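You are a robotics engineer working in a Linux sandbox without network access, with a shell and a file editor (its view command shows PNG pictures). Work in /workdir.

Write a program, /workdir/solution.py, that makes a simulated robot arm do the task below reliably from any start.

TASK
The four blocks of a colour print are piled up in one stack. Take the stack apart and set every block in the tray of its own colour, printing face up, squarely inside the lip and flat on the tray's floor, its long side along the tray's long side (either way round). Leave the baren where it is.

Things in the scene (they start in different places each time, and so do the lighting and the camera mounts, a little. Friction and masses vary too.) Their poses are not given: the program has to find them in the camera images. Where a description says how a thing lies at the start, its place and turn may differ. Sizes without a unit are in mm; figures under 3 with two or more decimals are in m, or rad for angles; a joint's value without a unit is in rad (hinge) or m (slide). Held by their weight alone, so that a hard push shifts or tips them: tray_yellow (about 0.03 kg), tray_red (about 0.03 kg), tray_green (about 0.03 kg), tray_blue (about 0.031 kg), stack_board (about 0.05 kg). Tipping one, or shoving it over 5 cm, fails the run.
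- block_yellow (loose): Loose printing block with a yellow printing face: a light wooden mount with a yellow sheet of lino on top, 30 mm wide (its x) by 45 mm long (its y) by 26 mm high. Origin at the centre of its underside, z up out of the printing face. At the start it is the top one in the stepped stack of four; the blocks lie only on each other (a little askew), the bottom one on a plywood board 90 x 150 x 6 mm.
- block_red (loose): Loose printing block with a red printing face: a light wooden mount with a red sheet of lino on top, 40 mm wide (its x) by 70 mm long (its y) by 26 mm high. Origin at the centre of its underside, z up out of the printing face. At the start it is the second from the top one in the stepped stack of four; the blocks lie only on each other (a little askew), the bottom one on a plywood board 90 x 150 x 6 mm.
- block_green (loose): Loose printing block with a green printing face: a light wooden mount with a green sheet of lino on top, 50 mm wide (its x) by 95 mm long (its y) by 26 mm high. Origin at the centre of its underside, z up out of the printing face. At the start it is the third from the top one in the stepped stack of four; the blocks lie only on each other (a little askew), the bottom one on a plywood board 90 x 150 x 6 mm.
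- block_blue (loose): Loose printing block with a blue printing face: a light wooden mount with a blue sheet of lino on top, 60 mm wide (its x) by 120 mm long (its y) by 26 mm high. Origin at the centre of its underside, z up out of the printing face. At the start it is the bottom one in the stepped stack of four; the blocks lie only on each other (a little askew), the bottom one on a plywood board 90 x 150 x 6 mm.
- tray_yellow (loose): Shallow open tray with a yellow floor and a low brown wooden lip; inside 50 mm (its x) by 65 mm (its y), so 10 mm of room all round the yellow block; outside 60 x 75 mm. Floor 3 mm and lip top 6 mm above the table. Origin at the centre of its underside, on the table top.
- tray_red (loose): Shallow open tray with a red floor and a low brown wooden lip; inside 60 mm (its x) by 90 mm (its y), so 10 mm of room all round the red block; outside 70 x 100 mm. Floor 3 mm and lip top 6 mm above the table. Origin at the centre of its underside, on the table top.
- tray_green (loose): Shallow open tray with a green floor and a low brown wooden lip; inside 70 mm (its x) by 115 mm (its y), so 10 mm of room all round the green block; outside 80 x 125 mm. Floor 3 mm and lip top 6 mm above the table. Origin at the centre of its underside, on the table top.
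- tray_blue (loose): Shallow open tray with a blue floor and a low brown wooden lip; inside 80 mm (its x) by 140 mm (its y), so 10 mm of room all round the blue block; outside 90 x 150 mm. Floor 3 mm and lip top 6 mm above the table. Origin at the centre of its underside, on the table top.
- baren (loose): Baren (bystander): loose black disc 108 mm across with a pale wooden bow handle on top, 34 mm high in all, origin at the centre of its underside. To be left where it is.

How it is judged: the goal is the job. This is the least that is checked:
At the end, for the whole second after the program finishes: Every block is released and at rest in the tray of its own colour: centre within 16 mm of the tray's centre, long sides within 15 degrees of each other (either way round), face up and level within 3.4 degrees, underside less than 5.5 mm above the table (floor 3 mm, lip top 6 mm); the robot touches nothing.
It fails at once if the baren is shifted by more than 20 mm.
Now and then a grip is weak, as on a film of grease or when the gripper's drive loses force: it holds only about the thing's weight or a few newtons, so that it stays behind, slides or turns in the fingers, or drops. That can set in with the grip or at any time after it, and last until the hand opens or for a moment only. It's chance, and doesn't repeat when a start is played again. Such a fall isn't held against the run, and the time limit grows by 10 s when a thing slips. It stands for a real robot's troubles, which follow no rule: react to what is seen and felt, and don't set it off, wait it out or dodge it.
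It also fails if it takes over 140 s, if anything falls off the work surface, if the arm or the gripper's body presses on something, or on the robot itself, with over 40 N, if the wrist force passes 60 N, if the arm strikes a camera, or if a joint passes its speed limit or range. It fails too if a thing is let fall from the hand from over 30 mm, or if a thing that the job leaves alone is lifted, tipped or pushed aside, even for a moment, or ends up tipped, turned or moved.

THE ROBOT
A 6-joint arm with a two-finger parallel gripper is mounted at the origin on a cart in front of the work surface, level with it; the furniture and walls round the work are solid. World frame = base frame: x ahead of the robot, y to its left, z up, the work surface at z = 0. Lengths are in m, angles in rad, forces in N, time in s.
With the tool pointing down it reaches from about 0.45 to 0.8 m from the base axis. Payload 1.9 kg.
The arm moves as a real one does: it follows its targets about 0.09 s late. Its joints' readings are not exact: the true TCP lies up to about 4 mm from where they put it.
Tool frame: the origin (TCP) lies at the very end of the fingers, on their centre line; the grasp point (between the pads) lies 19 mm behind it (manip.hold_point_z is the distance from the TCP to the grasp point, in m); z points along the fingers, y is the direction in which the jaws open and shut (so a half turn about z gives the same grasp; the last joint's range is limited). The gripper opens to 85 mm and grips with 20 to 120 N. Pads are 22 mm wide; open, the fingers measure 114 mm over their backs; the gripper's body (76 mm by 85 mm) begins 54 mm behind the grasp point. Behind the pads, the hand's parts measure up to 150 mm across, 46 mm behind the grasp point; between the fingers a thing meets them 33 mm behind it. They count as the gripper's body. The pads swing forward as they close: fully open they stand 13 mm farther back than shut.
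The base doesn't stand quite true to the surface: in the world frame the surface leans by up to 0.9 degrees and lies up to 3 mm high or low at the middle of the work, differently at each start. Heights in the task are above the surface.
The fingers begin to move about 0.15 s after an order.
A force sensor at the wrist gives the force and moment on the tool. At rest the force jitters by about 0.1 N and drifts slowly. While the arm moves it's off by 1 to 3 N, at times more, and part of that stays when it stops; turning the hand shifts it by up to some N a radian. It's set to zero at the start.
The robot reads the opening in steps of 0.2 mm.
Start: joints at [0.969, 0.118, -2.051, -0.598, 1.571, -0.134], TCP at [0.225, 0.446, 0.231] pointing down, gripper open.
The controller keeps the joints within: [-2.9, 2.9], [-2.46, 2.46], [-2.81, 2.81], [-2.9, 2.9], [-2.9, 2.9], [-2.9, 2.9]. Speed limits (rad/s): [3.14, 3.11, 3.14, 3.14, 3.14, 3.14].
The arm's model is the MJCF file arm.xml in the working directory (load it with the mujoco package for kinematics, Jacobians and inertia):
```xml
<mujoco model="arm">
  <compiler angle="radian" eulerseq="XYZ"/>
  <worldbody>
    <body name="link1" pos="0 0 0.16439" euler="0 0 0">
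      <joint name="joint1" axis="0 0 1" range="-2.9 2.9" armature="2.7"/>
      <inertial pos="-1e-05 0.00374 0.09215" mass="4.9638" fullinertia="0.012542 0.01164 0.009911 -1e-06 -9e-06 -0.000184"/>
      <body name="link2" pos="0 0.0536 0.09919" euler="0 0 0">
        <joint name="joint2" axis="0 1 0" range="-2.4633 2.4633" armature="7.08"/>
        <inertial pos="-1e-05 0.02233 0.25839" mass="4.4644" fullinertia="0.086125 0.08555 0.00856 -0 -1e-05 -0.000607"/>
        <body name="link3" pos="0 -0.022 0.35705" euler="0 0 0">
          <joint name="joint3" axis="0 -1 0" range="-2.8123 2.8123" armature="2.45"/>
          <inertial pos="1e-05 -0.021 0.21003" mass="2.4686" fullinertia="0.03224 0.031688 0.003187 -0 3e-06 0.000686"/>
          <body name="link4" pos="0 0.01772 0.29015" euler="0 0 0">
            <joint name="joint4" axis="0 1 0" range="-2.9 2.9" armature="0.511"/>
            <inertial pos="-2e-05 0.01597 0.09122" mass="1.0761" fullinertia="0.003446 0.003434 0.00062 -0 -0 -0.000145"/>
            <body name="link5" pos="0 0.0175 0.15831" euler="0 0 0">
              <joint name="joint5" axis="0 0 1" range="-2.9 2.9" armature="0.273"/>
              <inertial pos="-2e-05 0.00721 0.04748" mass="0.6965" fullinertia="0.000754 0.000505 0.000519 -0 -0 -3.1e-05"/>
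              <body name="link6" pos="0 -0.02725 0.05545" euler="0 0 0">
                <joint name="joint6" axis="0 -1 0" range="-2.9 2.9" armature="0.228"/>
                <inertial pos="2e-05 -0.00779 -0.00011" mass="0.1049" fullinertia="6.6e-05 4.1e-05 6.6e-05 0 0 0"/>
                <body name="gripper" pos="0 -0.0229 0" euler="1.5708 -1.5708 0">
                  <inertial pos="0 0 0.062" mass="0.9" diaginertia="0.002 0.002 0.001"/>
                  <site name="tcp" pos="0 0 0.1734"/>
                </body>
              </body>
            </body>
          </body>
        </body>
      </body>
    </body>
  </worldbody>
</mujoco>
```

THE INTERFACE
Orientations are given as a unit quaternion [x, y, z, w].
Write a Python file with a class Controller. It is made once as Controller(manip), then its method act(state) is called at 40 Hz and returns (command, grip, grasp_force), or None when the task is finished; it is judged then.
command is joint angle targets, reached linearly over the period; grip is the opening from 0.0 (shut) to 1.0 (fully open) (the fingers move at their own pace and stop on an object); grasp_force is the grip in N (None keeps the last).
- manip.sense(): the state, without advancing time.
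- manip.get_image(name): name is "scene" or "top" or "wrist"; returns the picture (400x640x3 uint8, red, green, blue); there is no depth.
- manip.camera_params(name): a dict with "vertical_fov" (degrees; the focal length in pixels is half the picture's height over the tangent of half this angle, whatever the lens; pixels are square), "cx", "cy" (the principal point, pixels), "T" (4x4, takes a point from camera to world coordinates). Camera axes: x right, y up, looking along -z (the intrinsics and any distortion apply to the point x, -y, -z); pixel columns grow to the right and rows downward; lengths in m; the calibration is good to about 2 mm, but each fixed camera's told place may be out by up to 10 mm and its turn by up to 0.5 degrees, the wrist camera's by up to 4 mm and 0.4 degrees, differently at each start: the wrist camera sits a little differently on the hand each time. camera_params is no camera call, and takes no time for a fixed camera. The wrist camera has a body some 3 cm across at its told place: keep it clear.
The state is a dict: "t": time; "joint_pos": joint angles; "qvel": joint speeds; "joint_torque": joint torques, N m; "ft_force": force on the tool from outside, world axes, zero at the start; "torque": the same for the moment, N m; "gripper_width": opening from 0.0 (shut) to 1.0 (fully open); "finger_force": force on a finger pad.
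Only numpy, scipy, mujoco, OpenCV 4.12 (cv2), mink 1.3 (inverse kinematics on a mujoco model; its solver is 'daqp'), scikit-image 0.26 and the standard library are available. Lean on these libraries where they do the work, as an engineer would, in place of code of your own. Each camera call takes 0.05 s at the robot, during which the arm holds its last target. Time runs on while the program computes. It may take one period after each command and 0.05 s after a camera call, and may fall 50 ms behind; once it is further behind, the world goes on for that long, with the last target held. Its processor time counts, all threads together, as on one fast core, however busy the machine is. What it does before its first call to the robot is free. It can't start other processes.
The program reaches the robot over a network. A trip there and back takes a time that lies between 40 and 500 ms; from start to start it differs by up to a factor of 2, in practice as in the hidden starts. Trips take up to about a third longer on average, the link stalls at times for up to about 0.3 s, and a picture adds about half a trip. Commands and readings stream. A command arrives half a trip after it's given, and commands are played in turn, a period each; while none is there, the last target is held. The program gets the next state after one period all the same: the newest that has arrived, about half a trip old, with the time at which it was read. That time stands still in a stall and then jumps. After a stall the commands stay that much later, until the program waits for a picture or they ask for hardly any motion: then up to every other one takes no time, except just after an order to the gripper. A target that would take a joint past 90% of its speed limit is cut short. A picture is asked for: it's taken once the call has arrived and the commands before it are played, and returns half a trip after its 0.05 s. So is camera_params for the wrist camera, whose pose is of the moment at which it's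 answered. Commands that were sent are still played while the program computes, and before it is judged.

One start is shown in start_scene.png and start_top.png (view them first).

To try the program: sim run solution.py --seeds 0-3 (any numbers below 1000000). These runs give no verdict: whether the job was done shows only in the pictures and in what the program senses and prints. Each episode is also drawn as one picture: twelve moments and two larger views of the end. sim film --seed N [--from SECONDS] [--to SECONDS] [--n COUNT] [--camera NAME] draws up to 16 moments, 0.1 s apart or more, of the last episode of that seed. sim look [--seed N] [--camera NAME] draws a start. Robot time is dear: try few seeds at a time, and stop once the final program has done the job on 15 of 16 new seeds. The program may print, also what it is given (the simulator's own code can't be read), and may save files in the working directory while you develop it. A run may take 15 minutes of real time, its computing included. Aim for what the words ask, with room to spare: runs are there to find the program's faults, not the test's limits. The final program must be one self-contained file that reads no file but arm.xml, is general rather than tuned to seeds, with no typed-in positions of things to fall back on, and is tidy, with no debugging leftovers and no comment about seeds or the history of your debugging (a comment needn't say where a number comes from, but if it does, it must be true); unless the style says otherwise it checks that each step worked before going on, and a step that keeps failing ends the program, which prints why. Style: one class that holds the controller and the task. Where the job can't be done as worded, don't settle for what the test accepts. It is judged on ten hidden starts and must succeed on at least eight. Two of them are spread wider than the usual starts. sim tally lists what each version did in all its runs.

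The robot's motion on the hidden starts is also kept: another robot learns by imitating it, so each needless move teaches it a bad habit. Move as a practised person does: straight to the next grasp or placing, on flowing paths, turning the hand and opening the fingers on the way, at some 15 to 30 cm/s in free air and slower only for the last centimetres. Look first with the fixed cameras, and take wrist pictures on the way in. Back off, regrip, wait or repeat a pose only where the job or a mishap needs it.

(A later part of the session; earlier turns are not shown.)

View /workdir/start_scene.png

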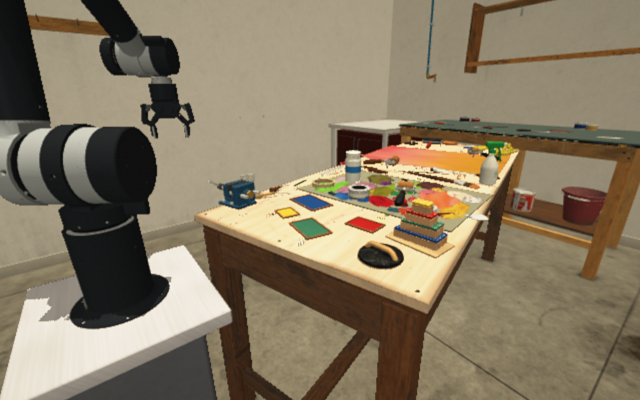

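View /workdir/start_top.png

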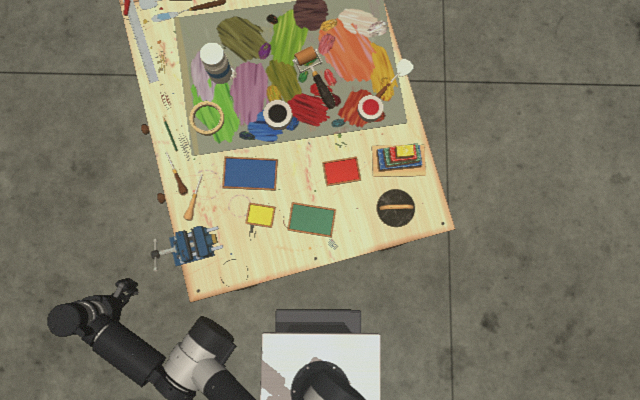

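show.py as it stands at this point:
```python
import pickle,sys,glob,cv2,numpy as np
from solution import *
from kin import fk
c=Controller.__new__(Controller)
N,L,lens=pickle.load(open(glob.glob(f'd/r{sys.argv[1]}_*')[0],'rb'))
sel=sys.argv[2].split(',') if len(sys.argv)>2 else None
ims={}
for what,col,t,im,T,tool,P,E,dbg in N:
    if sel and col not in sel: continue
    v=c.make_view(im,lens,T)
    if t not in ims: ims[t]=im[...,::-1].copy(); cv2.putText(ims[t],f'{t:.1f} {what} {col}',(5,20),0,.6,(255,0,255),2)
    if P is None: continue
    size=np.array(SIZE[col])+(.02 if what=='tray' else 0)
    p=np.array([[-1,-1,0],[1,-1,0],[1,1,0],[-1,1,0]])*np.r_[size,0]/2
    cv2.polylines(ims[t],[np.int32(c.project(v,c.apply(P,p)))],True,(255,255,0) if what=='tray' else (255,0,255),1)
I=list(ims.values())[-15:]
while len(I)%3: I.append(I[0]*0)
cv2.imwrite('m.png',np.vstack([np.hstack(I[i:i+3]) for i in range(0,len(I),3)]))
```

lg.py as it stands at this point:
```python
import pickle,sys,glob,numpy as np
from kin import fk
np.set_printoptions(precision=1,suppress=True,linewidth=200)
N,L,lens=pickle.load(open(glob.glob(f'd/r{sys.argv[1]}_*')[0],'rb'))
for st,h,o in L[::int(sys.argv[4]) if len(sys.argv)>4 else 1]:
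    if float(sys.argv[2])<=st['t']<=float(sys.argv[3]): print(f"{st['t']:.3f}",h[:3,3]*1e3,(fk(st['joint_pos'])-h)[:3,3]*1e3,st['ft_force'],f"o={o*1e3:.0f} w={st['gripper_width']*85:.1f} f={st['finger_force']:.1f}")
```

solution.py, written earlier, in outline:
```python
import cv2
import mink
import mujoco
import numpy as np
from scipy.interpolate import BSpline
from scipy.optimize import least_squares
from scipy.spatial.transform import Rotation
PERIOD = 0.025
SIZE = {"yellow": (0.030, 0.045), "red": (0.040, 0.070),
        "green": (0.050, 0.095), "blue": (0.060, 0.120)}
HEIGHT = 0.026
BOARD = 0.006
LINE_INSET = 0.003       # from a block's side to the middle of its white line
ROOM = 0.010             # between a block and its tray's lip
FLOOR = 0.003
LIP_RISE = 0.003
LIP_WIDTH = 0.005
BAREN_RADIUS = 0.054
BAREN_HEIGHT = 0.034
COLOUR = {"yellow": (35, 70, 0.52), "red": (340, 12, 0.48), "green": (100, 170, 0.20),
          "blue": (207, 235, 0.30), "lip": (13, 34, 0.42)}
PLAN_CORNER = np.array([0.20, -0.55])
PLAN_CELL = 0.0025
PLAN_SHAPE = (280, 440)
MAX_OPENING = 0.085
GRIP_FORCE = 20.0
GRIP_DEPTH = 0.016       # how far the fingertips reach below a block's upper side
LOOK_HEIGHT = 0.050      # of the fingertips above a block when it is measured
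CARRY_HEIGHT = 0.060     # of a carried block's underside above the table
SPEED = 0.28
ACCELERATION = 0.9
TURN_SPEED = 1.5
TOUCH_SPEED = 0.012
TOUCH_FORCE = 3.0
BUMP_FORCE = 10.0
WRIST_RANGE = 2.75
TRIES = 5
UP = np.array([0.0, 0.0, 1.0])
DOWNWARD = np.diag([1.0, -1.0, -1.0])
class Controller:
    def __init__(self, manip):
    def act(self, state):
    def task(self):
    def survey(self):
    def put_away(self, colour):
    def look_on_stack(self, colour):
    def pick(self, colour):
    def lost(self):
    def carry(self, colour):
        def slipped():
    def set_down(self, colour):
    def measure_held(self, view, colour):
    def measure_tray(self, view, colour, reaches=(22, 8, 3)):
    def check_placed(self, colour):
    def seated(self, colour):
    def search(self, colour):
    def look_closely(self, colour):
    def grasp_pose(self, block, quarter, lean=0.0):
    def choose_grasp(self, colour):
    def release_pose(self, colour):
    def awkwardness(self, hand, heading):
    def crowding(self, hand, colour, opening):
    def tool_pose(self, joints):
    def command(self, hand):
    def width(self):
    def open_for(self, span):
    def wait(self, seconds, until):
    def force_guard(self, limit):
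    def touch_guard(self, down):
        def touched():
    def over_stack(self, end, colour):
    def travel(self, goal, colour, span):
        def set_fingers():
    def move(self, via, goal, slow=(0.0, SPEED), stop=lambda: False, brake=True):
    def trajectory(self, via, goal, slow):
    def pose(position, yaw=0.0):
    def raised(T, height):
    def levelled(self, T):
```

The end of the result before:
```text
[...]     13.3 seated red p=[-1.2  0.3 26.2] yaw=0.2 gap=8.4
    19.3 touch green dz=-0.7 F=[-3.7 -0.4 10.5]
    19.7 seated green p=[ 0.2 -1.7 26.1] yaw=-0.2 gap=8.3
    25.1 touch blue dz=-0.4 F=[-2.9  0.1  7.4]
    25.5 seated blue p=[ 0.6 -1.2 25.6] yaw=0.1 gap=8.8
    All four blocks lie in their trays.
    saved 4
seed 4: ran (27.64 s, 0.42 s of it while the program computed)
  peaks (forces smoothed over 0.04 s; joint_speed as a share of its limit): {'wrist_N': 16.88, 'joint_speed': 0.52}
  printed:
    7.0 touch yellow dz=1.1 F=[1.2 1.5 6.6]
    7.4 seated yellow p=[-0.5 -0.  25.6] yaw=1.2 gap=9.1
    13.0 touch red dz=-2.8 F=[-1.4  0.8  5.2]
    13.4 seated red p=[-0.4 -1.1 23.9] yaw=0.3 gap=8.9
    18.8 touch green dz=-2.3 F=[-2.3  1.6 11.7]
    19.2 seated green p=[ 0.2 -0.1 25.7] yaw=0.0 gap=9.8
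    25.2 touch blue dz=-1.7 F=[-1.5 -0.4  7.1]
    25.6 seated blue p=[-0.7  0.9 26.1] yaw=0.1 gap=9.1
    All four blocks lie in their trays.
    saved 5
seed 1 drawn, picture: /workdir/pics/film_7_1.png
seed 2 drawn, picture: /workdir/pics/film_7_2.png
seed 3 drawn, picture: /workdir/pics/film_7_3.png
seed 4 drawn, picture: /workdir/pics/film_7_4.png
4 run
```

```bash
cd /workdir; python show.py 3; python lg.py 3 3.3 9.2 3; echo; python lg.py 6 10.3 11.8 2
```

View /workdir/m.png

View /workdir/pics/film_7_3.png

```text
3.550 [ 480.6 -218.1  159.3] [-0.8  1.   1.3] [-0.9  1.4 -0.2] o=58 w=58.1 f=0.0
3.625 [ 483.  -220.8  155.8] [-3.1  3.6  4.5] [-0.9  1.2 -0.3] o=58 w=58.1 f=0.0
3.700 [ 486.9 -225.   147.6] [-6.4  7.4 11.6] [-1.3  1.2 -0.1] o=58 w=58.1 f=0.0
3.775 [ 490.  -228.4  134.2] [-7.4  8.4 21.2] [-1.3  1.8  0.3] o=58 w=58.1 f=0.0
3.850 [ 491.1 -229.6  120.3] [-4.1  5.1 27.8] [-0.4  1.1  0.6] o=58 w=58.1 f=0.0
3.925 [ 491.3 -229.8  110.7] [-0.8  1.6 24.6] [-1.6  0.8 -1.1] o=58 w=58.1 f=0.0
4.000 [ 491.4 -229.9  104.8] [ 1.3 -0.5 16.8] [-0.8  0.9 -1.1] o=58 w=58.1 f=0.0
4.075 [ 491.4 -229.9   99.7] [ 0.9 -0.4 10.6] [-1.1  1.5 -1.2] o=58 w=58.1 f=0.0
4.150 [ 491.4 -229.9   96.8] [ 0.7 -0.3  7. ] [-0.9  0.9 -0.1] o=58 w=58.1 f=0.0
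4.225 [ 491.4 -229.9   96.5] [ 1.  -0.5  3.4] [-0.7  0.7 -0.5] o=58 w=58.1 f=0.0
4.300 [ 491.4 -229.9   96.5] [ 0.6 -0.2  0.6] [-0.9  1.2 -0.4] o=0 w=58.1 f=0.0
4.375 [ 491.4 -229.9   96.5] [ 0.4 -0.1 -0. ] [-1.4  1.2 -0. ] o=0 w=58.1 f=0.0
4.450 [ 491.4 -229.9   96.5] [ 0.4 -0.1  0.1] [-1.4  0.9 -0.3] o=0 w=57.5 f=0.0
4.525 [ 491.4 -229.9   96.5] [ 0.3 -0.1  0. ] [-1.1  1.  -0.4] o=0 w=47.3 f=0.0
4.600 [ 491.4 -229.9   96.5] [ 0.2  0.  -0.1] [-1.   1.4 -0.2] o=0 w=36.1 f=0.0
4.675 [ 491.4 -229.9   96.6] [ 0.3 -0.  -0.1] [-1.5  1.7  2.8] o=0 w=29.2 f=22.5
4.750 [ 491.4 -229.9   98.7] [ 0.3 -0.1 -2.2] [-1.3  1.1 -0.1] o=0 w=29.2 f=22.1
4.825 [ 491.5 -229.3  105.2] [ 0.2 -0.6 -8.7] [-1.2  1.1 -0.2] o=0 w=29.2 f=22.1
4.900 [ 492.2 -226.4  112.9] [ -1.   -3.3 -15.3] [-1.   0.9 -0.7] o=0 w=29.2 f=22.1
4.975 [ 494.1 -218.7  118.3] [ -5.   -9.7 -16.7] [-1.4  0.8 -1. ] o=0 w=29.2 f=22.1
5.050 [ 497.5 -205.2  121.9] [ -8.2 -21.9 -12.1] [-2.4 -0.3 -0.4] o=0 w=29.2 f=22.1
5.125 [ 502.  -186.8  123.7] [ -9.9 -33.9  -6.2] [-1.2 -0.6  0.3] o=0 w=29.2 f=22.1
5.200 [ 507.  -166.5  123.8] [ -9.5 -41.5  -0.5] [-1.3  0.2  0.5] o=0 w=29.2 f=22.1
5.275 [ 512.  -146.2  122.5] [ -8.7 -44.1   3.8] [-0.4 -0.3 -0.2] o=0 w=29.2 f=22.1
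5.350 [ 517.  -125.9  120.4] [ -9.1 -43.6   5.3] [-1.2 -0.5  0.2] o=0 w=29.2 f=22.1
5.425 [ 521.9 -105.6  117.7] [ -9.9 -42.7   6.2] [-1.4  0.7 -1.9] o=0 w=29.6 f=6.8
5.500 [526.9 -85.5 114.6] [ -9.3 -42.5   8.8] [-1.2  0.3 -0. ] o=0 w=28.8 f=24.2
5.575 [531.8 -65.3 111.3] [ -9.  -42.4  10.1] [0.1 0.9 0.1] o=0 w=28.8 f=23.8
5.650 [536.8 -45.3 107.7] [ -9.7 -42.    9.9] [ 0.   1.1 -1.2] o=0 w=28.8 f=23.8
5.725 [541.7 -25.2 103.9] [-11.3 -41.5   8.9] [-1.3  1.5 -0.9] o=0 w=28.8 f=23.8
5.800 [546.6  -5.2 100. ] [-11.7 -41.4   8.8] [-0.8  0.9 -0.9] o=0 w=28.8 f=23.8
5.875 [551.5  14.8  95.9] [-11.4 -41.5   9.2] [-1.   1.2 -0.2] o=0 w=28.8 f=23.8
5.950 [556.5  34.8  91.7] [-11.3 -41.5   9.6] [-2.   1.2 -0.9] o=0 w=28.8 f=23.8
6.025 [561.4  54.8  87.5] [-11.2 -41.6   9.8] [-0.7  0.6  0. ] o=0 w=28.8 f=23.8
6.100 [566.3  74.7  83.1] [-11.1 -41.5  10. ] [-1.3  1.3 -0.5] o=0 w=28.8 f=23.8
6.175 [570.8  93.   79. ] [-10.6 -39.9   9.8] [-1.2  1.  -0.2] o=0 w=28.8 f=23.8
6.250 [574.2 107.   75.9] [ -8.7 -34.3   9. ] [-1.   2.1  0.2] o=0 w=28.8 f=23.8
6.325 [576.3 115.6  73.9] [ -5.7 -24.7   7.6] [-1.4  1.5 -1.3] o=0 w=28.8 f=23.8
6.400 [577.4 120.   72.9] [ -2.9 -14.8   5.6] [-0.7  2.8  0. ] o=0 w=28.8 f=23.8
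6.475 [577.9 121.9  72.5] [-1.3 -7.6  3.5] [-0.1  1.5 -1.2] o=0 w=28.8 f=23.8
6.758 [577.9 122.   72.5] [ 0.  -0.9  0.7] [-1.   1.  -0.1] o=0 w=28.8 f=23.8
6.833 [578.1 123.5  74. ] [-0.1 -2.3 -0.9] [-0.9  1.2 -0.3] o=0 w=28.8 f=23.8
6.908 [578.5 127.4  76.2] [-0.6 -6.  -3.2] [-1.   0.8 -0.2] o=0 w=28.8 f=23.8
6.983 [578.9 130.5  74.5] [-1.4 -7.5 -1.8] [-0.9  0.5 -0.3] o=0 w=28.8 f=23.8
7.058 [579.  131.8  71. ] [-1.4 -5.2  2.2] [-1.   1.  -0.9] o=0 w=28.8 f=23.8
7.133 [579.1 132.2  68.7] [-0.4 -1.1  5.6] [-1.7  3.4  1.1] o=0 w=28.8 f=23.9
7.208 [579.1 132.4  66.9] [-0.4  4.6  5.9] [-1.7  2.5 -0.2] o=0 w=28.8 f=23.9
7.283 [579.1 132.5  65.3] [-1.   5.6  4.7] [-1.2  0.1 -0.6] o=0 w=28.8 f=23.9
7.358 [579.1 132.6  63.8] [-1.   4.6  4.2] [-2.2  0.4  0.5] o=0 w=28.8 f=23.9
7.433 [579.1 132.7  62.3] [-0.9  4.   4.1] [-0.9  0.8  0. ] o=0 w=28.8 f=23.9
7.508 [579.1 132.8  60.8] [-0.9  3.7  4.1] [-1.  -0.4  0.6] o=0 w=28.8 f=23.9
7.583 [579.2 132.8  59.1] [-1.   3.7  4.1] [-1.1  0.5 -0.1] o=0 w=28.8 f=23.9
7.658 [579.2 132.9  57.1] [-1.2  3.6  4.3] [-1.5 -0.4  0.2] o=0 w=28.8 f=23.9
7.733 [579.2 132.9  54.1] [-1.5  3.6  5.5] [-1.2 -0.2  0.9] o=0 w=28.8 f=23.9
7.808 [579.2 133.   49.5] [-1.8  3.7  8.1] [-1.5  0.6  0.8] o=0 w=28.8 f=23.9
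7.883 [579.2 133.   47.2] [-0.9  3.2  7.7] [-1.1 -0.1 -1.6] o=0 w=28.8 f=23.9
7.958 [579.2 133.   46.2] [1.3 2.  4.6] [ 0.5 -0.  -0.6] o=0 w=28.8 f=23.9
8.033 [579.2 133.   45.3] [0.8 2.2 2.2] [-1.5  0.8 -1.5] o=0 w=28.8 f=23.9
8.108 [579.2 133.   44.4] [0.9 2.4 2.9] [-0.8  0.4  0. ] o=0 w=28.8 f=23.9
8.183 [579.2 133.   43.5] [0.8 2.1 3.7] [-0.6  0.3  0.1] o=0 w=28.8 f=23.9
8.258 [579.2 133.   42.6] [0.1 1.7 3.3] [-1.3  0.2 -0.3] o=0 w=28.8 f=23.9
8.333 [579.2 133.   41.7] [-0.4  1.2  2.6] [-0.9  0.1 -0.3] o=0 w=28.8 f=23.9
8.408 [579.2 133.   41. ] [-0.3  0.7  2. ] [-0.8  0.5 -0.3] o=0 w=28.8 f=23.9
8.483 [579.2 133.   40.7] [-0.2  0.4  1.2] [-0.8  0.5 -0.4] o=0 w=28.8 f=23.9
8.558 [579.2 133.   40.7] [-0.2  0.2  0.4] [-1.1  0.4 -0.3] o=50 w=28.8 f=23.9
8.633 [579.2 133.   40.7] [-0.2  0.1 -0. ] [-1.1  0.5 -0.2] o=50 w=28.8 f=23.9
8.708 [579.2 133.   40.7] [-0.1  0.  -0. ] [-1.   0.3 -0.2] o=50 w=28.8 f=23.9
8.783 [579.2 133.   40.7] [-0.  0.  0.] [-1.   0.5  0.1] o=50 w=32.4 f=0.0
9.192 [579.2 133.   41.2] [ 0.1 -0.  -0.4] [-1.1  0.4  0.2] o=58 w=50.1 f=0.0

10.300 [ 646.7 -178.3   67.5] [0.3 0.  0.3] [-0.1 -0.3 -0.4] o=0 w=57.5 f=0.0
10.350 [ 646.7 -178.3   67.5] [0.2 0.1 0.2] [-0.3 -0.2 -0.4] o=0 w=50.1 f=0.0
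10.400 [ 646.7 -178.3   67.5] [0.2 0.1 0.2] [-0.4 -0.2 -0.3] o=0 w=42.4 f=0.0
10.450 [ 646.7 -178.3   67.6] [0.3 0.  0.2] [-1.   0.3  7.2] o=0 w=39.1 f=21.9
10.500 [ 646.7 -178.3   68.6] [ 0.3  0.  -0.7] [-0.5 -0.3 -0.3] o=0 w=39.1 f=20.9
10.550 [ 646.7 -178.3   71.4] [ 0.3 -0.1 -3.6] [-0.4 -0.3 -0. ] o=0 w=39.1 f=21.0
10.600 [ 646.6 -177.8   76.2] [ 0.5 -0.5 -8.4] [-0.5 -0.3  0.1] o=0 w=39.1 f=21.0
10.650 [ 646.  -176.3   81.6] [  1.   -2.  -13.6] [-0.  -0.2 -1.9] o=0 w=39.1 f=20.8
10.700 [ 644.8 -173.1   86. ] [  1.6  -5.  -16.7] [ 0.2  0.6 -1.8] o=0 w=39.6 f=6.6
10.750 [ 642.7 -167.5   89.4] [  2.9 -10.3 -16.5] [ 0.1 -0.1 -1.3] o=0 w=39.6 f=1.8
10.800 [ 639.7 -159.4   91.9] [  5.3 -18.1 -13. ] [-0.4 -1.2 -0.2] o=0 w=38.5 f=4.9
10.850 [ 635.9 -149.    93.7] [  8.4 -27.   -8.5] [-0.5 -1.8  0.7] o=0 w=37.8 f=0.0
10.900 [ 631.3 -136.7   94.8] [ 11.2 -34.5  -4.6] [ 0.3 -1.7  2.3] o=0 w=30.5 f=0.0
10.950 [ 626.5 -123.7   95.3] [ 12.3 -39.3  -2.8] [ 0.2 -1.4  0.4] o=0 w=22.5 f=0.0
11.000 [ 624.1 -117.2   95.4] [ 10.4 -35.3  -1.5] [-0.3 -0.9 -0.1] o=0 w=14.5 f=0.0
11.050 [ 624.1 -117.2   95.4] [  5.9 -23.1  -0.6] [-0.7  1.   1.5] o=68 w=6.5 f=0.0
11.100 [ 624.1 -117.2   95.4] [  1.7 -12.1  -0.2] [-2.2  0.7  0.1] o=68 w=0.4 f=0.0
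11.150 [ 624.1 -117.2   95.4] [-1.1 -4.4 -0.1] [-1.5  2.4 -0.2] o=68 w=0.0 f=0.0
11.200 [ 624.1 -117.2   95.4] [-1.8 -1.3 -0. ] [-1.   1.1  0.3] o=68 w=0.0 f=0.0
11.250 [ 624.1 -117.2   95.4] [-1.4 -0.9  0.3] [-0.7  0.1  0.3] o=68 w=0.6 f=0.0
11.300 [ 624.1 -117.2   95.4] [-1.2 -1.   0.5] [-0.5  0.1  0.5] o=68 w=7.1 f=0.0
11.350 [ 624.1 -117.2   95.4] [-1.1 -1.   0.6] [-0.6 -0.2  0.2] o=68 w=14.5 f=0.0
11.400 [ 624.1 -117.2   95.4] [-1.  -1.   0.7] [-0.6 -0.3  0.3] o=68 w=22.0 f=0.0
11.450 [ 624.1 -117.2   95.4] [-0.9 -1.   0.7] [-0.7 -0.4  0.3] o=68 w=29.4 f=0.0
11.500 [ 624.1 -117.2   95.4] [-0.9 -1.1  0.7] [-0.7 -0.5  0.4] o=68 w=36.9 f=0.0
11.550 [ 624.1 -117.2   95.4] [-0.9 -1.   0.5] [-0.7 -0.3  0.3] o=68 w=44.3 f=0.0
11.717 [ 624.1 -117.2   95.5] [-0.4 -0.4 -0. ] [-0.3 -0.2  0.2] o=68 w=67.4 f=0.0
11.767 [ 624.1 -117.2   96.5] [-0.3 -0.2 -1.1] [-0.3 -0.2  0.2] o=68 w=67.9 f=0.0
```

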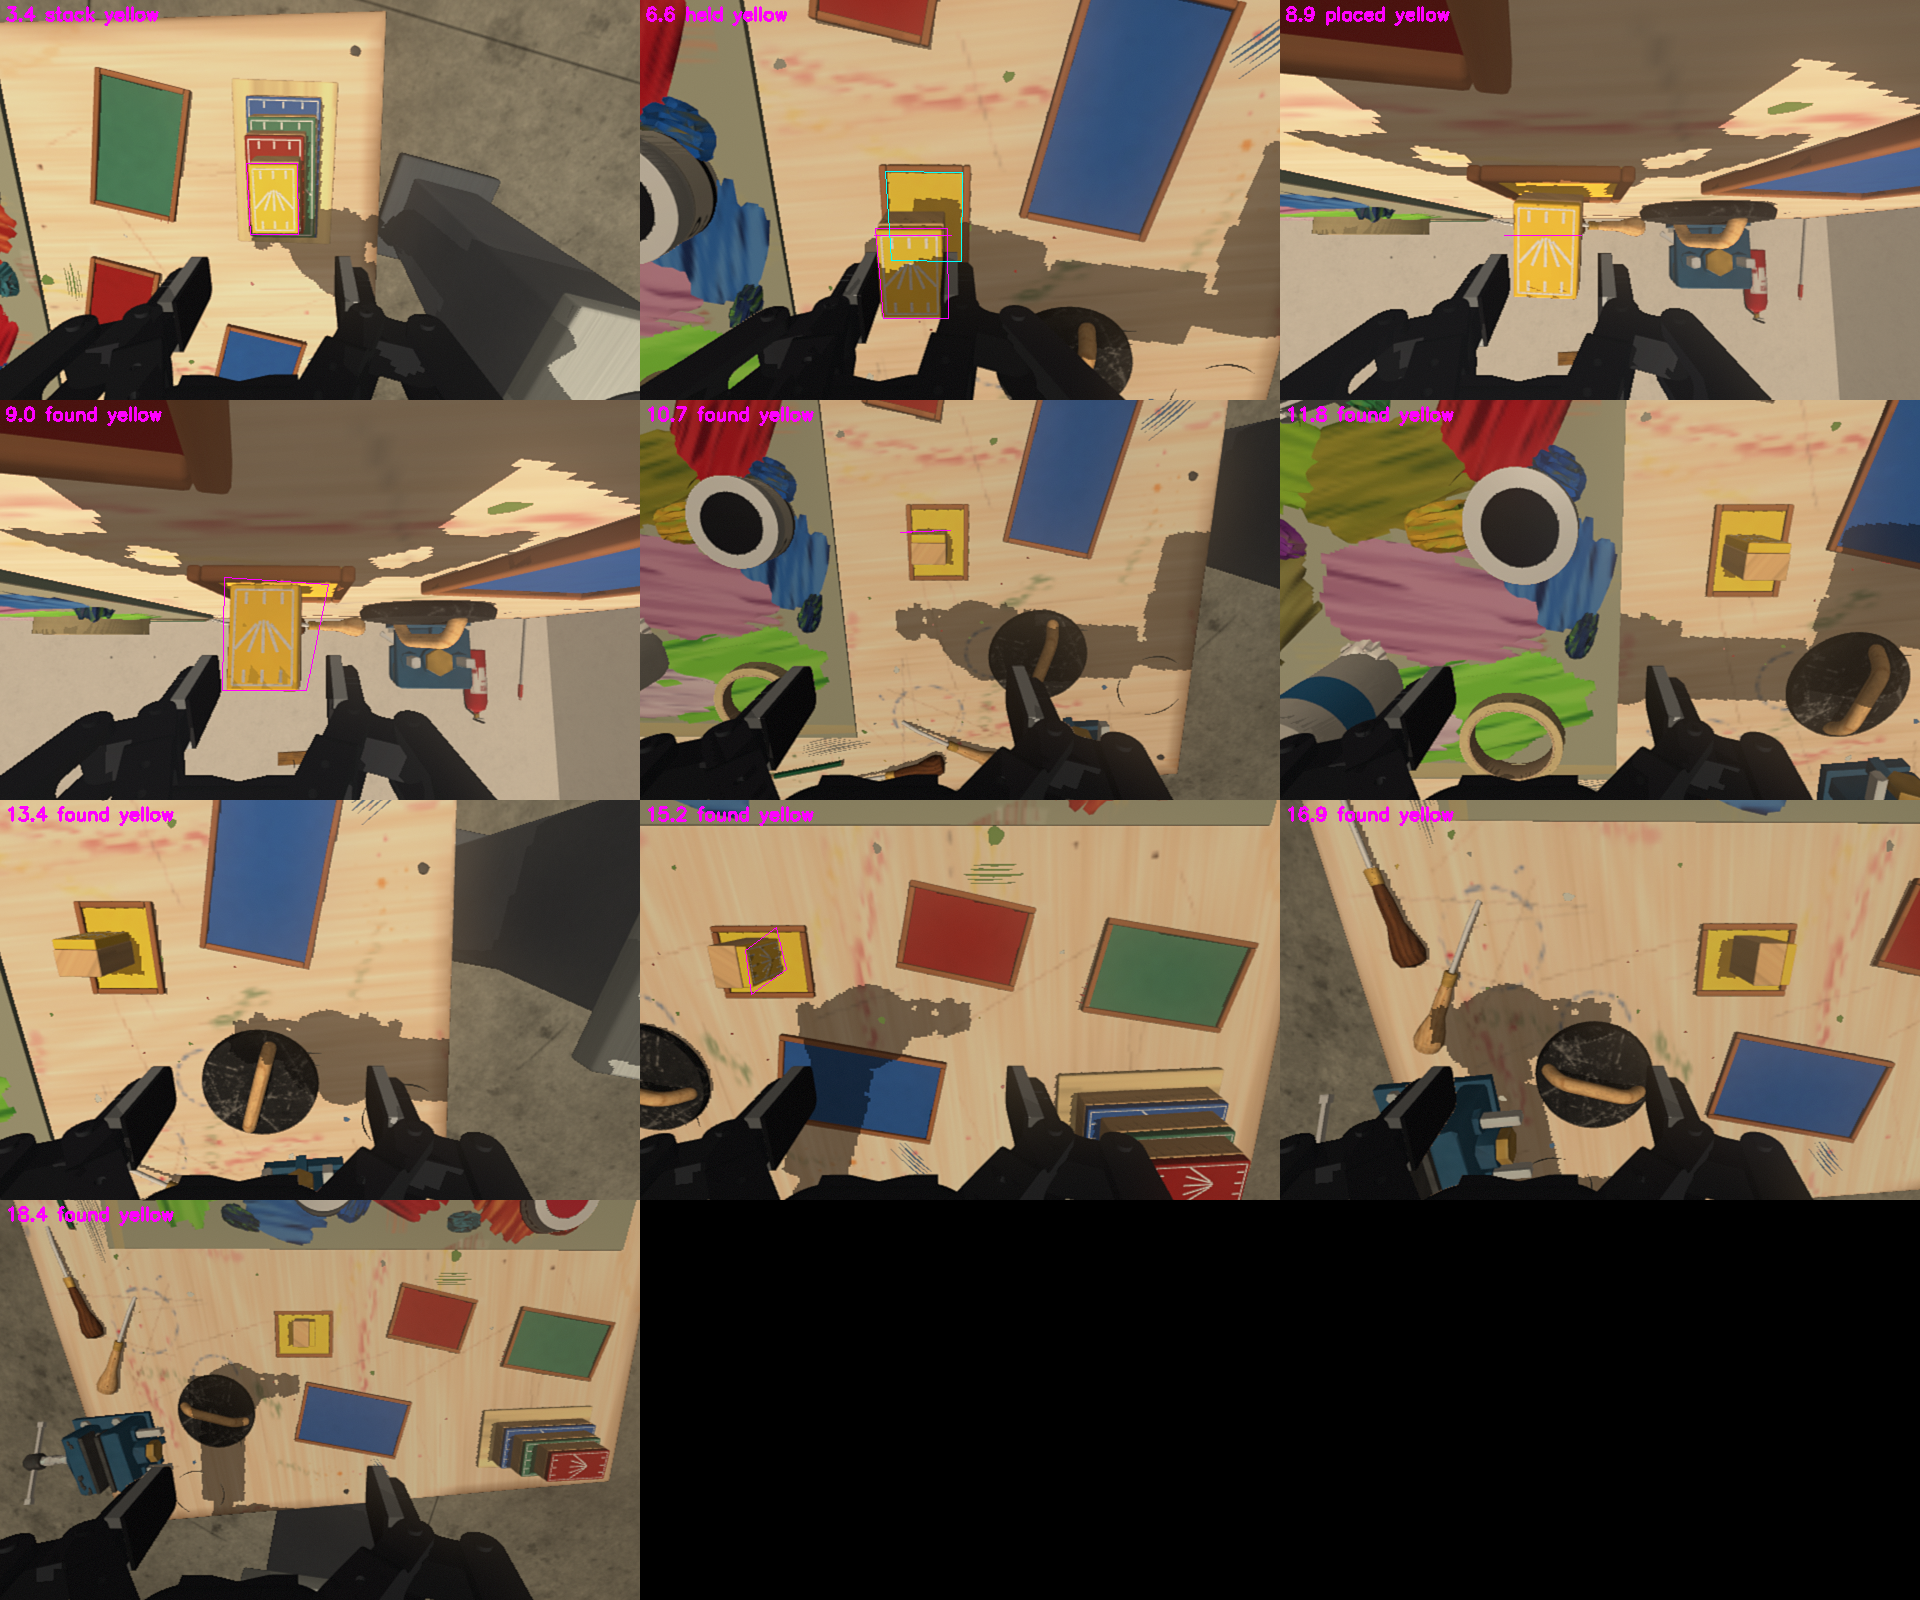

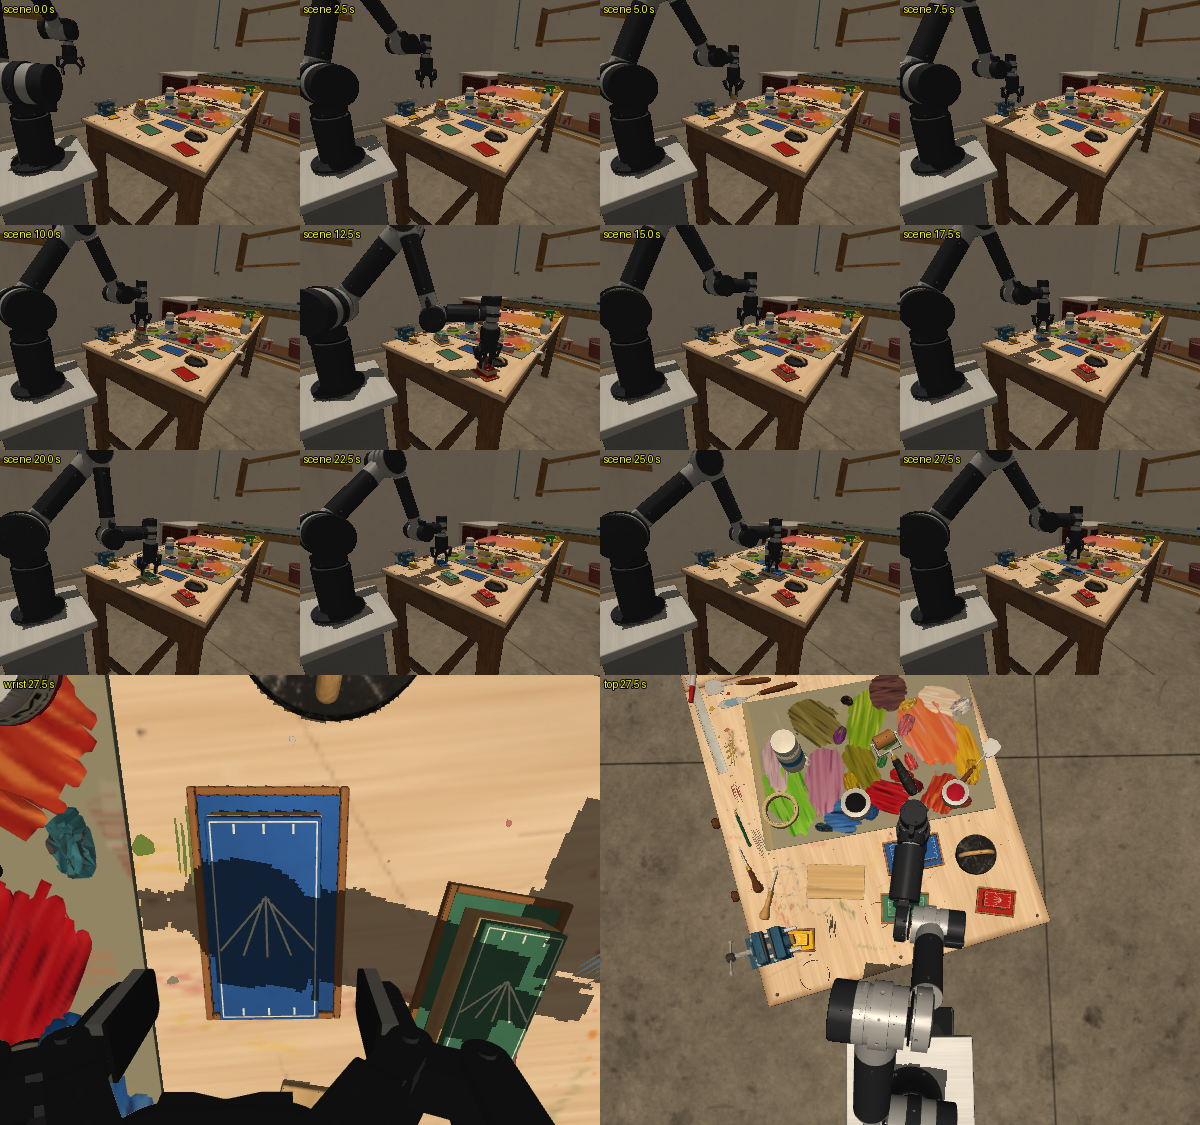

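```bash
cd /workdir; cat > nt.py <<'E'
import pickle,sys,glob,numpy as np
from scipy.spatial.transform import Rotation
np.set_printoptions(precision=1,suppress=True,linewidth=200)
N,L,lens=pickle.load(open(glob.glob(f'd/r{sys.argv[1]}_*')[0],'rb'))
for what,col,t,im,T,tool,P,E,dbg in N:
    if P is None: print(t,what,col,None); continue
    d=np.linalg.inv(E)@P
    print(f'{t:.1f}',what,col,dbg[2].sum(),len(dbg[2]),P[:3,3]*1e3,d[:3,3]*1e3,np.degrees(Rotation.from_matrix(d[:3,:3]).as_rotvec()),(np.linalg.inv(tool)@P)[:3,3]*1e3)
E
python nt.py 5; python nt.py 3 | head -5; python nt.py 6 | grep tray; python show.py 5
```

View /workdir/m.png

```text
3.1 stack yellow 60 60 [586.9 -25.7 110.6] [12.7 -6.7  0.6] [-0.   0.   0.1] [  7.  -13.1  50.3]
6.2 held yellow 62 62 [ 603.1 -218.1   87.6] [0.5 0.6 0.2] [0.1 0.  0.3] [ -0.6  -0.5 -16.2]
6.2 held2 yellow 62 62 [ 603.1 -218.1   87.7] [0.5 0.6 0.3] [0.  0.  0.3] [ -0.6  -0.5 -16.3]
6.2 tray yellow 48 48 [ 602.9 -224.     3.2] [-1.2  4.6 -0.4] [-0.  -0.   1.4] [ 5.3 -1.5 68.2]
7.4 placed yellow 61 62 [ 603.3 -224.    30. ] [ 0.4  0.1 -0.2] [-0.1  0.   0.6] [ -0.7  -0.5 -15.3]
7.4 tray yellow 37 40 [ 602.8 -223.9    4.4] [ 0.1 -0.   1.3] [-0.   0.  -0.6] [-0.7 -0.  10.3]
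9.0 stack red 95 95 [585.6 -26.   84.9] [-1.3  0.3  0.3] [-0.   0.   0.3] [-1.9  0.3 49.5]
11.7 held red 91 91 [475.4 151.8  86.7] [ 0.  -1.2 -0.9] [0.1 0.1 0.1] [  1.2  -0.6 -15.1]
11.7 held2 red 91 91 [475.4 151.8  86.6] [ 0.  -1.2 -1. ] [0.1 0.  0.1] [  1.2  -0.6 -15. ]
11.7 tray red 50 55 [471.8 150.5   6.4] [3.4 2.6 2.8] [-0.  -0.   0.9] [ 2.9  2.9 65.2]
13.4 placed red 98 98 [472.  150.9  29.2] [ 0.2  0.4 -0.4] [-0.1  0.1  0. ] [  1.2  -0.6 -15.2]
13.4 tray red 39 49 [471.5 149.9   5.3] [ 0.3  0.7 -1.1] [ 0.   0.  -0.3] [ 2.2 -0.1  8.7]
15.0 stack green 128 128 [586.2 -29.   58.3] [-0.7 -2.9 -0.6] [0.  0.  2.7] [ 3.3  0.1 51.6]
17.5 held green 97 97 [429.  -15.7  86.1] [-0.   0.3  0.1] [-0.  0. -0.] [ -0.3  -0.6 -16.1]
17.5 held2 green 97 97 [429.  -15.7  86.1] [-0.   0.3  0.1] [-0.  0. -0.] [ -0.3  -0.6 -16.1]
17.5 tray green 57 57 [426.7 -19.8   6.1] [-2.6 -3.9  2.6] [-0.  -0.   1.2] [ 4.   1.4 63.9]
19.2 placed green 106 106 [427.6 -20.1  30.2] [ 0.9 -0.2  0.4] [-0.1  0.1  0. ] [ -0.2  -1.3 -17.1]
19.2 tray green 51 52 [427.4 -20.    4.5] [ 0.6 -0.1 -1.6] [0.  0.  0.1] [-0.3 -1.   8.6]
20.7 stack blue 162 162 [584.2 -29.3  32.1] [-1.9  0.7 -0.3] [ 0.   0.  -3.8] [-2.6  0.2 52. ]
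24.1 held blue 115 115 [346.5 267.4  86.5] [-0.  -0.8  0.1] [ 0.  0. -0.] [  0.8  -0.5 -16.1]
24.1 held2 blue 115 115 [346.5 267.3  86.5] [-0.  -0.8  0.1] [ 0.  0. -0.] [  0.8  -0.5 -16.1]
24.1 tray blue 61 62 [341.  268.3   5.6] [-5.6 -0.7  2. ] [-0.  -0.   0.8] [ 0.2  4.9 64.8]
25.6 placed blue 120 120 [341.7 268.9  30.2] [0.7 0.6 0.2] [-0.  0.  0.] [  0.5  -1.  -16.7]
25.6 tray blue 68 68 [342.3 268.    4.1] [ 1.3 -0.2 -1.5] [0.  0.  0.1] [ 1.4 -1.7  9.3]
3.4 stack yellow 61 61 [ 491.4 -229.9  112.5] [  7.8 -14.9   2.5] [ 0.   0.  -0.2] [15.6 -8.2 48. ]
6.6 held yellow 25 25 [579.3 119.5  88.6] [ 1.1 -1.8 -0.9] [ 0. -0. -0.] [  1.8  -1.1 -15.1]
6.6 held2 yellow 38 38 [580.7 106.5  74.5] [ -0.  -14.9 -14.9] [-65.2   0.   -0. ] [14.9  0.  -1.1]
6.6 tray yellow 21 21 [580.5 125.9   5.7] [3.3 3.4 0.2] [-0.   0.  -0.5] [-4.2 -3.3 67.8]
8.9 placed yellow 21 21 [585.  131.9  27.7] [5.5 5.1 0. ] [ 0.  0. -0.] [12.8 -5.4  3.6]
6.4 tray yellow 44 45 [461.8  26.2   1.6] [-0.7 -0.7 -0.8] [0.  0.  0.6] [-2.3  0.3 69.1]
7.5 tray yellow 40 40 [462.3  24.6   2.6] [-0.8  1.5  1. ] [-0.  -0.  -0.2] [ 1.  -1.7 10. ]
11.6917 tray red None
16.3 tray red 54 54 [479.8 267.9   4.7] [0.5 1.9 2.3] [ 0.   0.  -0.4] [ 0.9  0.2 65.1]
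17.6 tray red 44 49 [479.7 265.9   5.6] [-0.3  1.9  0.8] [-0.1 -0.  -0.2] [ 2.  -0.6  9. ]
23.0 tray green 58 58 [576.2  58.1   6. ] [0.6 1.6 3.6] [ 0.  -0.   0.1] [ 0.7  0.6 63.6]
24.6 tray green 54 56 [576.1  57.5   3.9] [-0.   0.7 -2.1] [-0.  -0.  -0.1] [-0.3  0.6 10.4]
30.1 tray blue 62 62 [346.9 253.8   5.1] [-1.6  0.5  2.6] [-0.   0.   0.3] [-2.1  2.  64.3]
31.4 tray blue 65 65 [349.2 252.1   4.4] [ 2.3 -1.8 -0.7] [ 0.   0.  -0.1] [ 1.1 -1.9  9.9]
```

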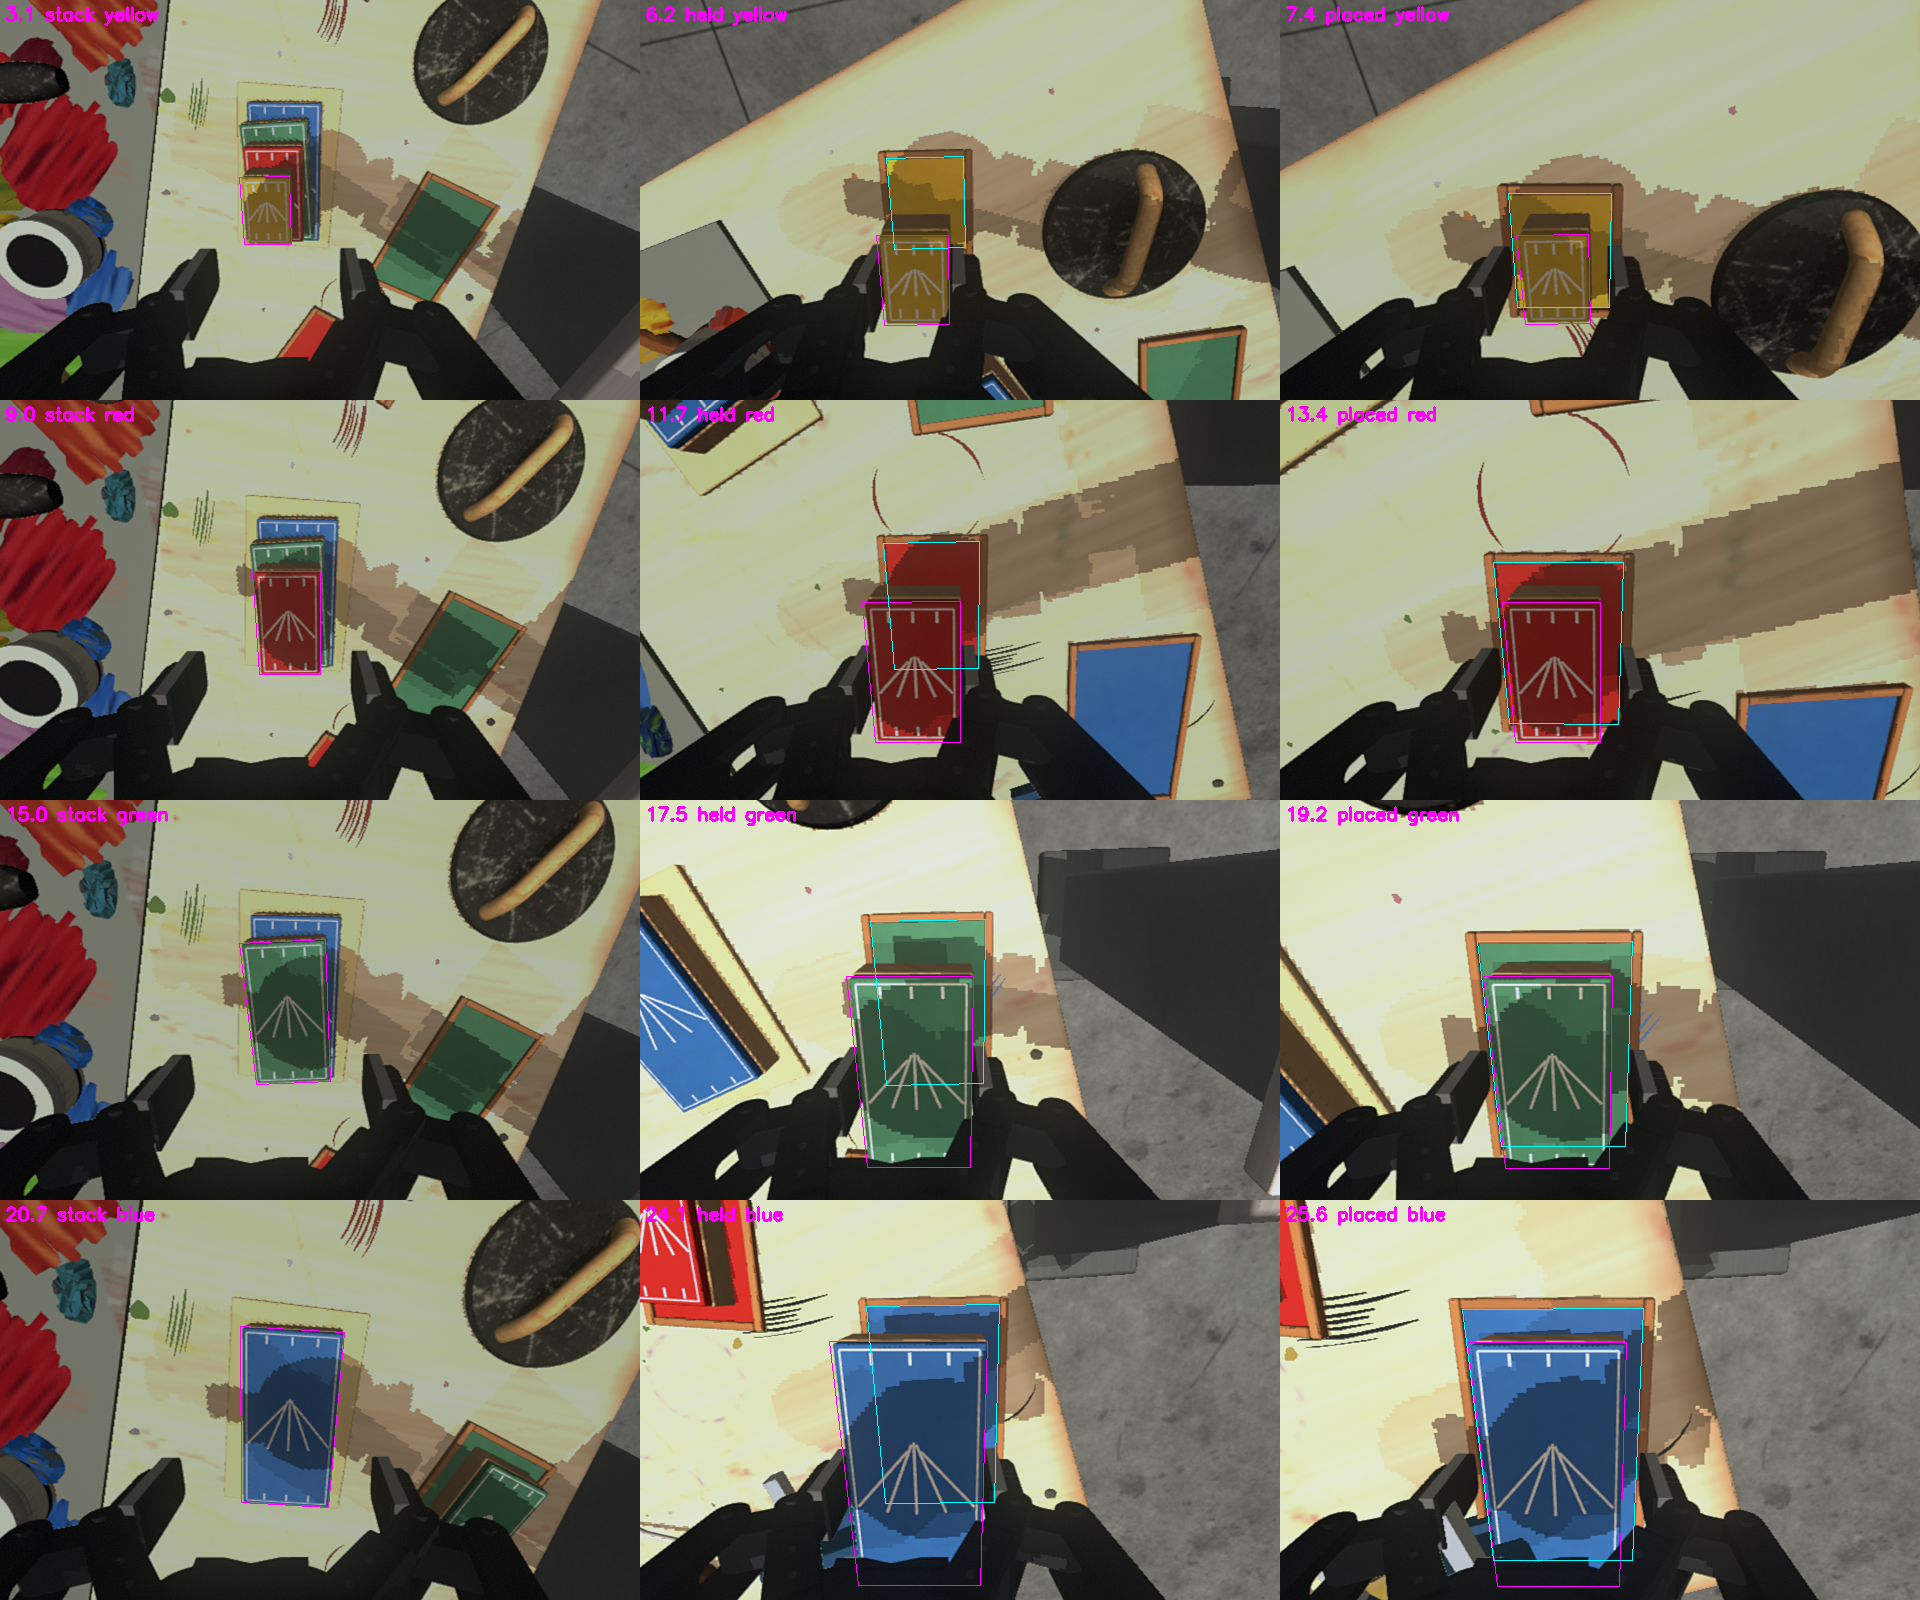

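```bash
cd /workdir; cat > t4.py <<'E'
import pickle,sys,glob,cv2,numpy as np,time
from solution import *
np.set_printoptions(precision=2,suppress=True,linewidth=200)
c=Controller(None); rows=[]
for r in sys.argv[1:]:
  N,L,lens=pickle.load(open(glob.glob(f'd/r{r}_*')[0],'rb'))
  for what,col,t,im,T,tool,P,E,dbg in N:
    if what!='held' or col not in('yellow','red'): continue
    v=c.make_view(im,lens,T); hsv=cv2.cvtColor(v['rgb'],cv2.COLOR_RGB2HSV)
    m=np.dstack([v['lip']*160,v[col]*120,c.carving(v,col)[1]*255]).astype(np.uint8)
    rows.append(np.vstack([cv2.resize(a[110:360,200:360],None,fx=2,fy=2,interpolation=0) for a in (im[...,::-1],m)]))
    if col=='yellow': print(r,hsv[300,255],im[300,255],hsv[215,315],hsv[230,326],hsv[168,280],hsv[190,280])
cv2.imwrite('m.png',np.hstack(rows[:6]))
E
python t4.py 3 2 6 4
```

View /workdir/m.png

```text
3 [ 40.2    0.82 122.  ] [122  89  22] [ 39.57   0.75 126.  ] [26.67  0.61 89.  ] [ 25.8    0.64 157.  ] [ 44.81   0.75 215.  ]
2 [ 41.25   0.81 119.  ] [119  89  23] [ 50.82   0.74 247.  ] [ 32.31   0.32 204.  ] [ 41.29   0.78 119.  ] [ 40.85   0.78 121.  ]
6 [ 40.89   0.79 198.  ] [198 148  41] [ 43.85   0.78 199.  ] [ 44.43   0.78 202.  ] [26.34  0.65 63.  ] [39.2   0.82 91.  ]
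4 [40.8  0.8 94. ] [94 70 19] [40.    0.79 91.  ] [ 38.4    0.12 204.  ] [41.6   0.81 93.  ] [40.    0.78 92.  ]
```

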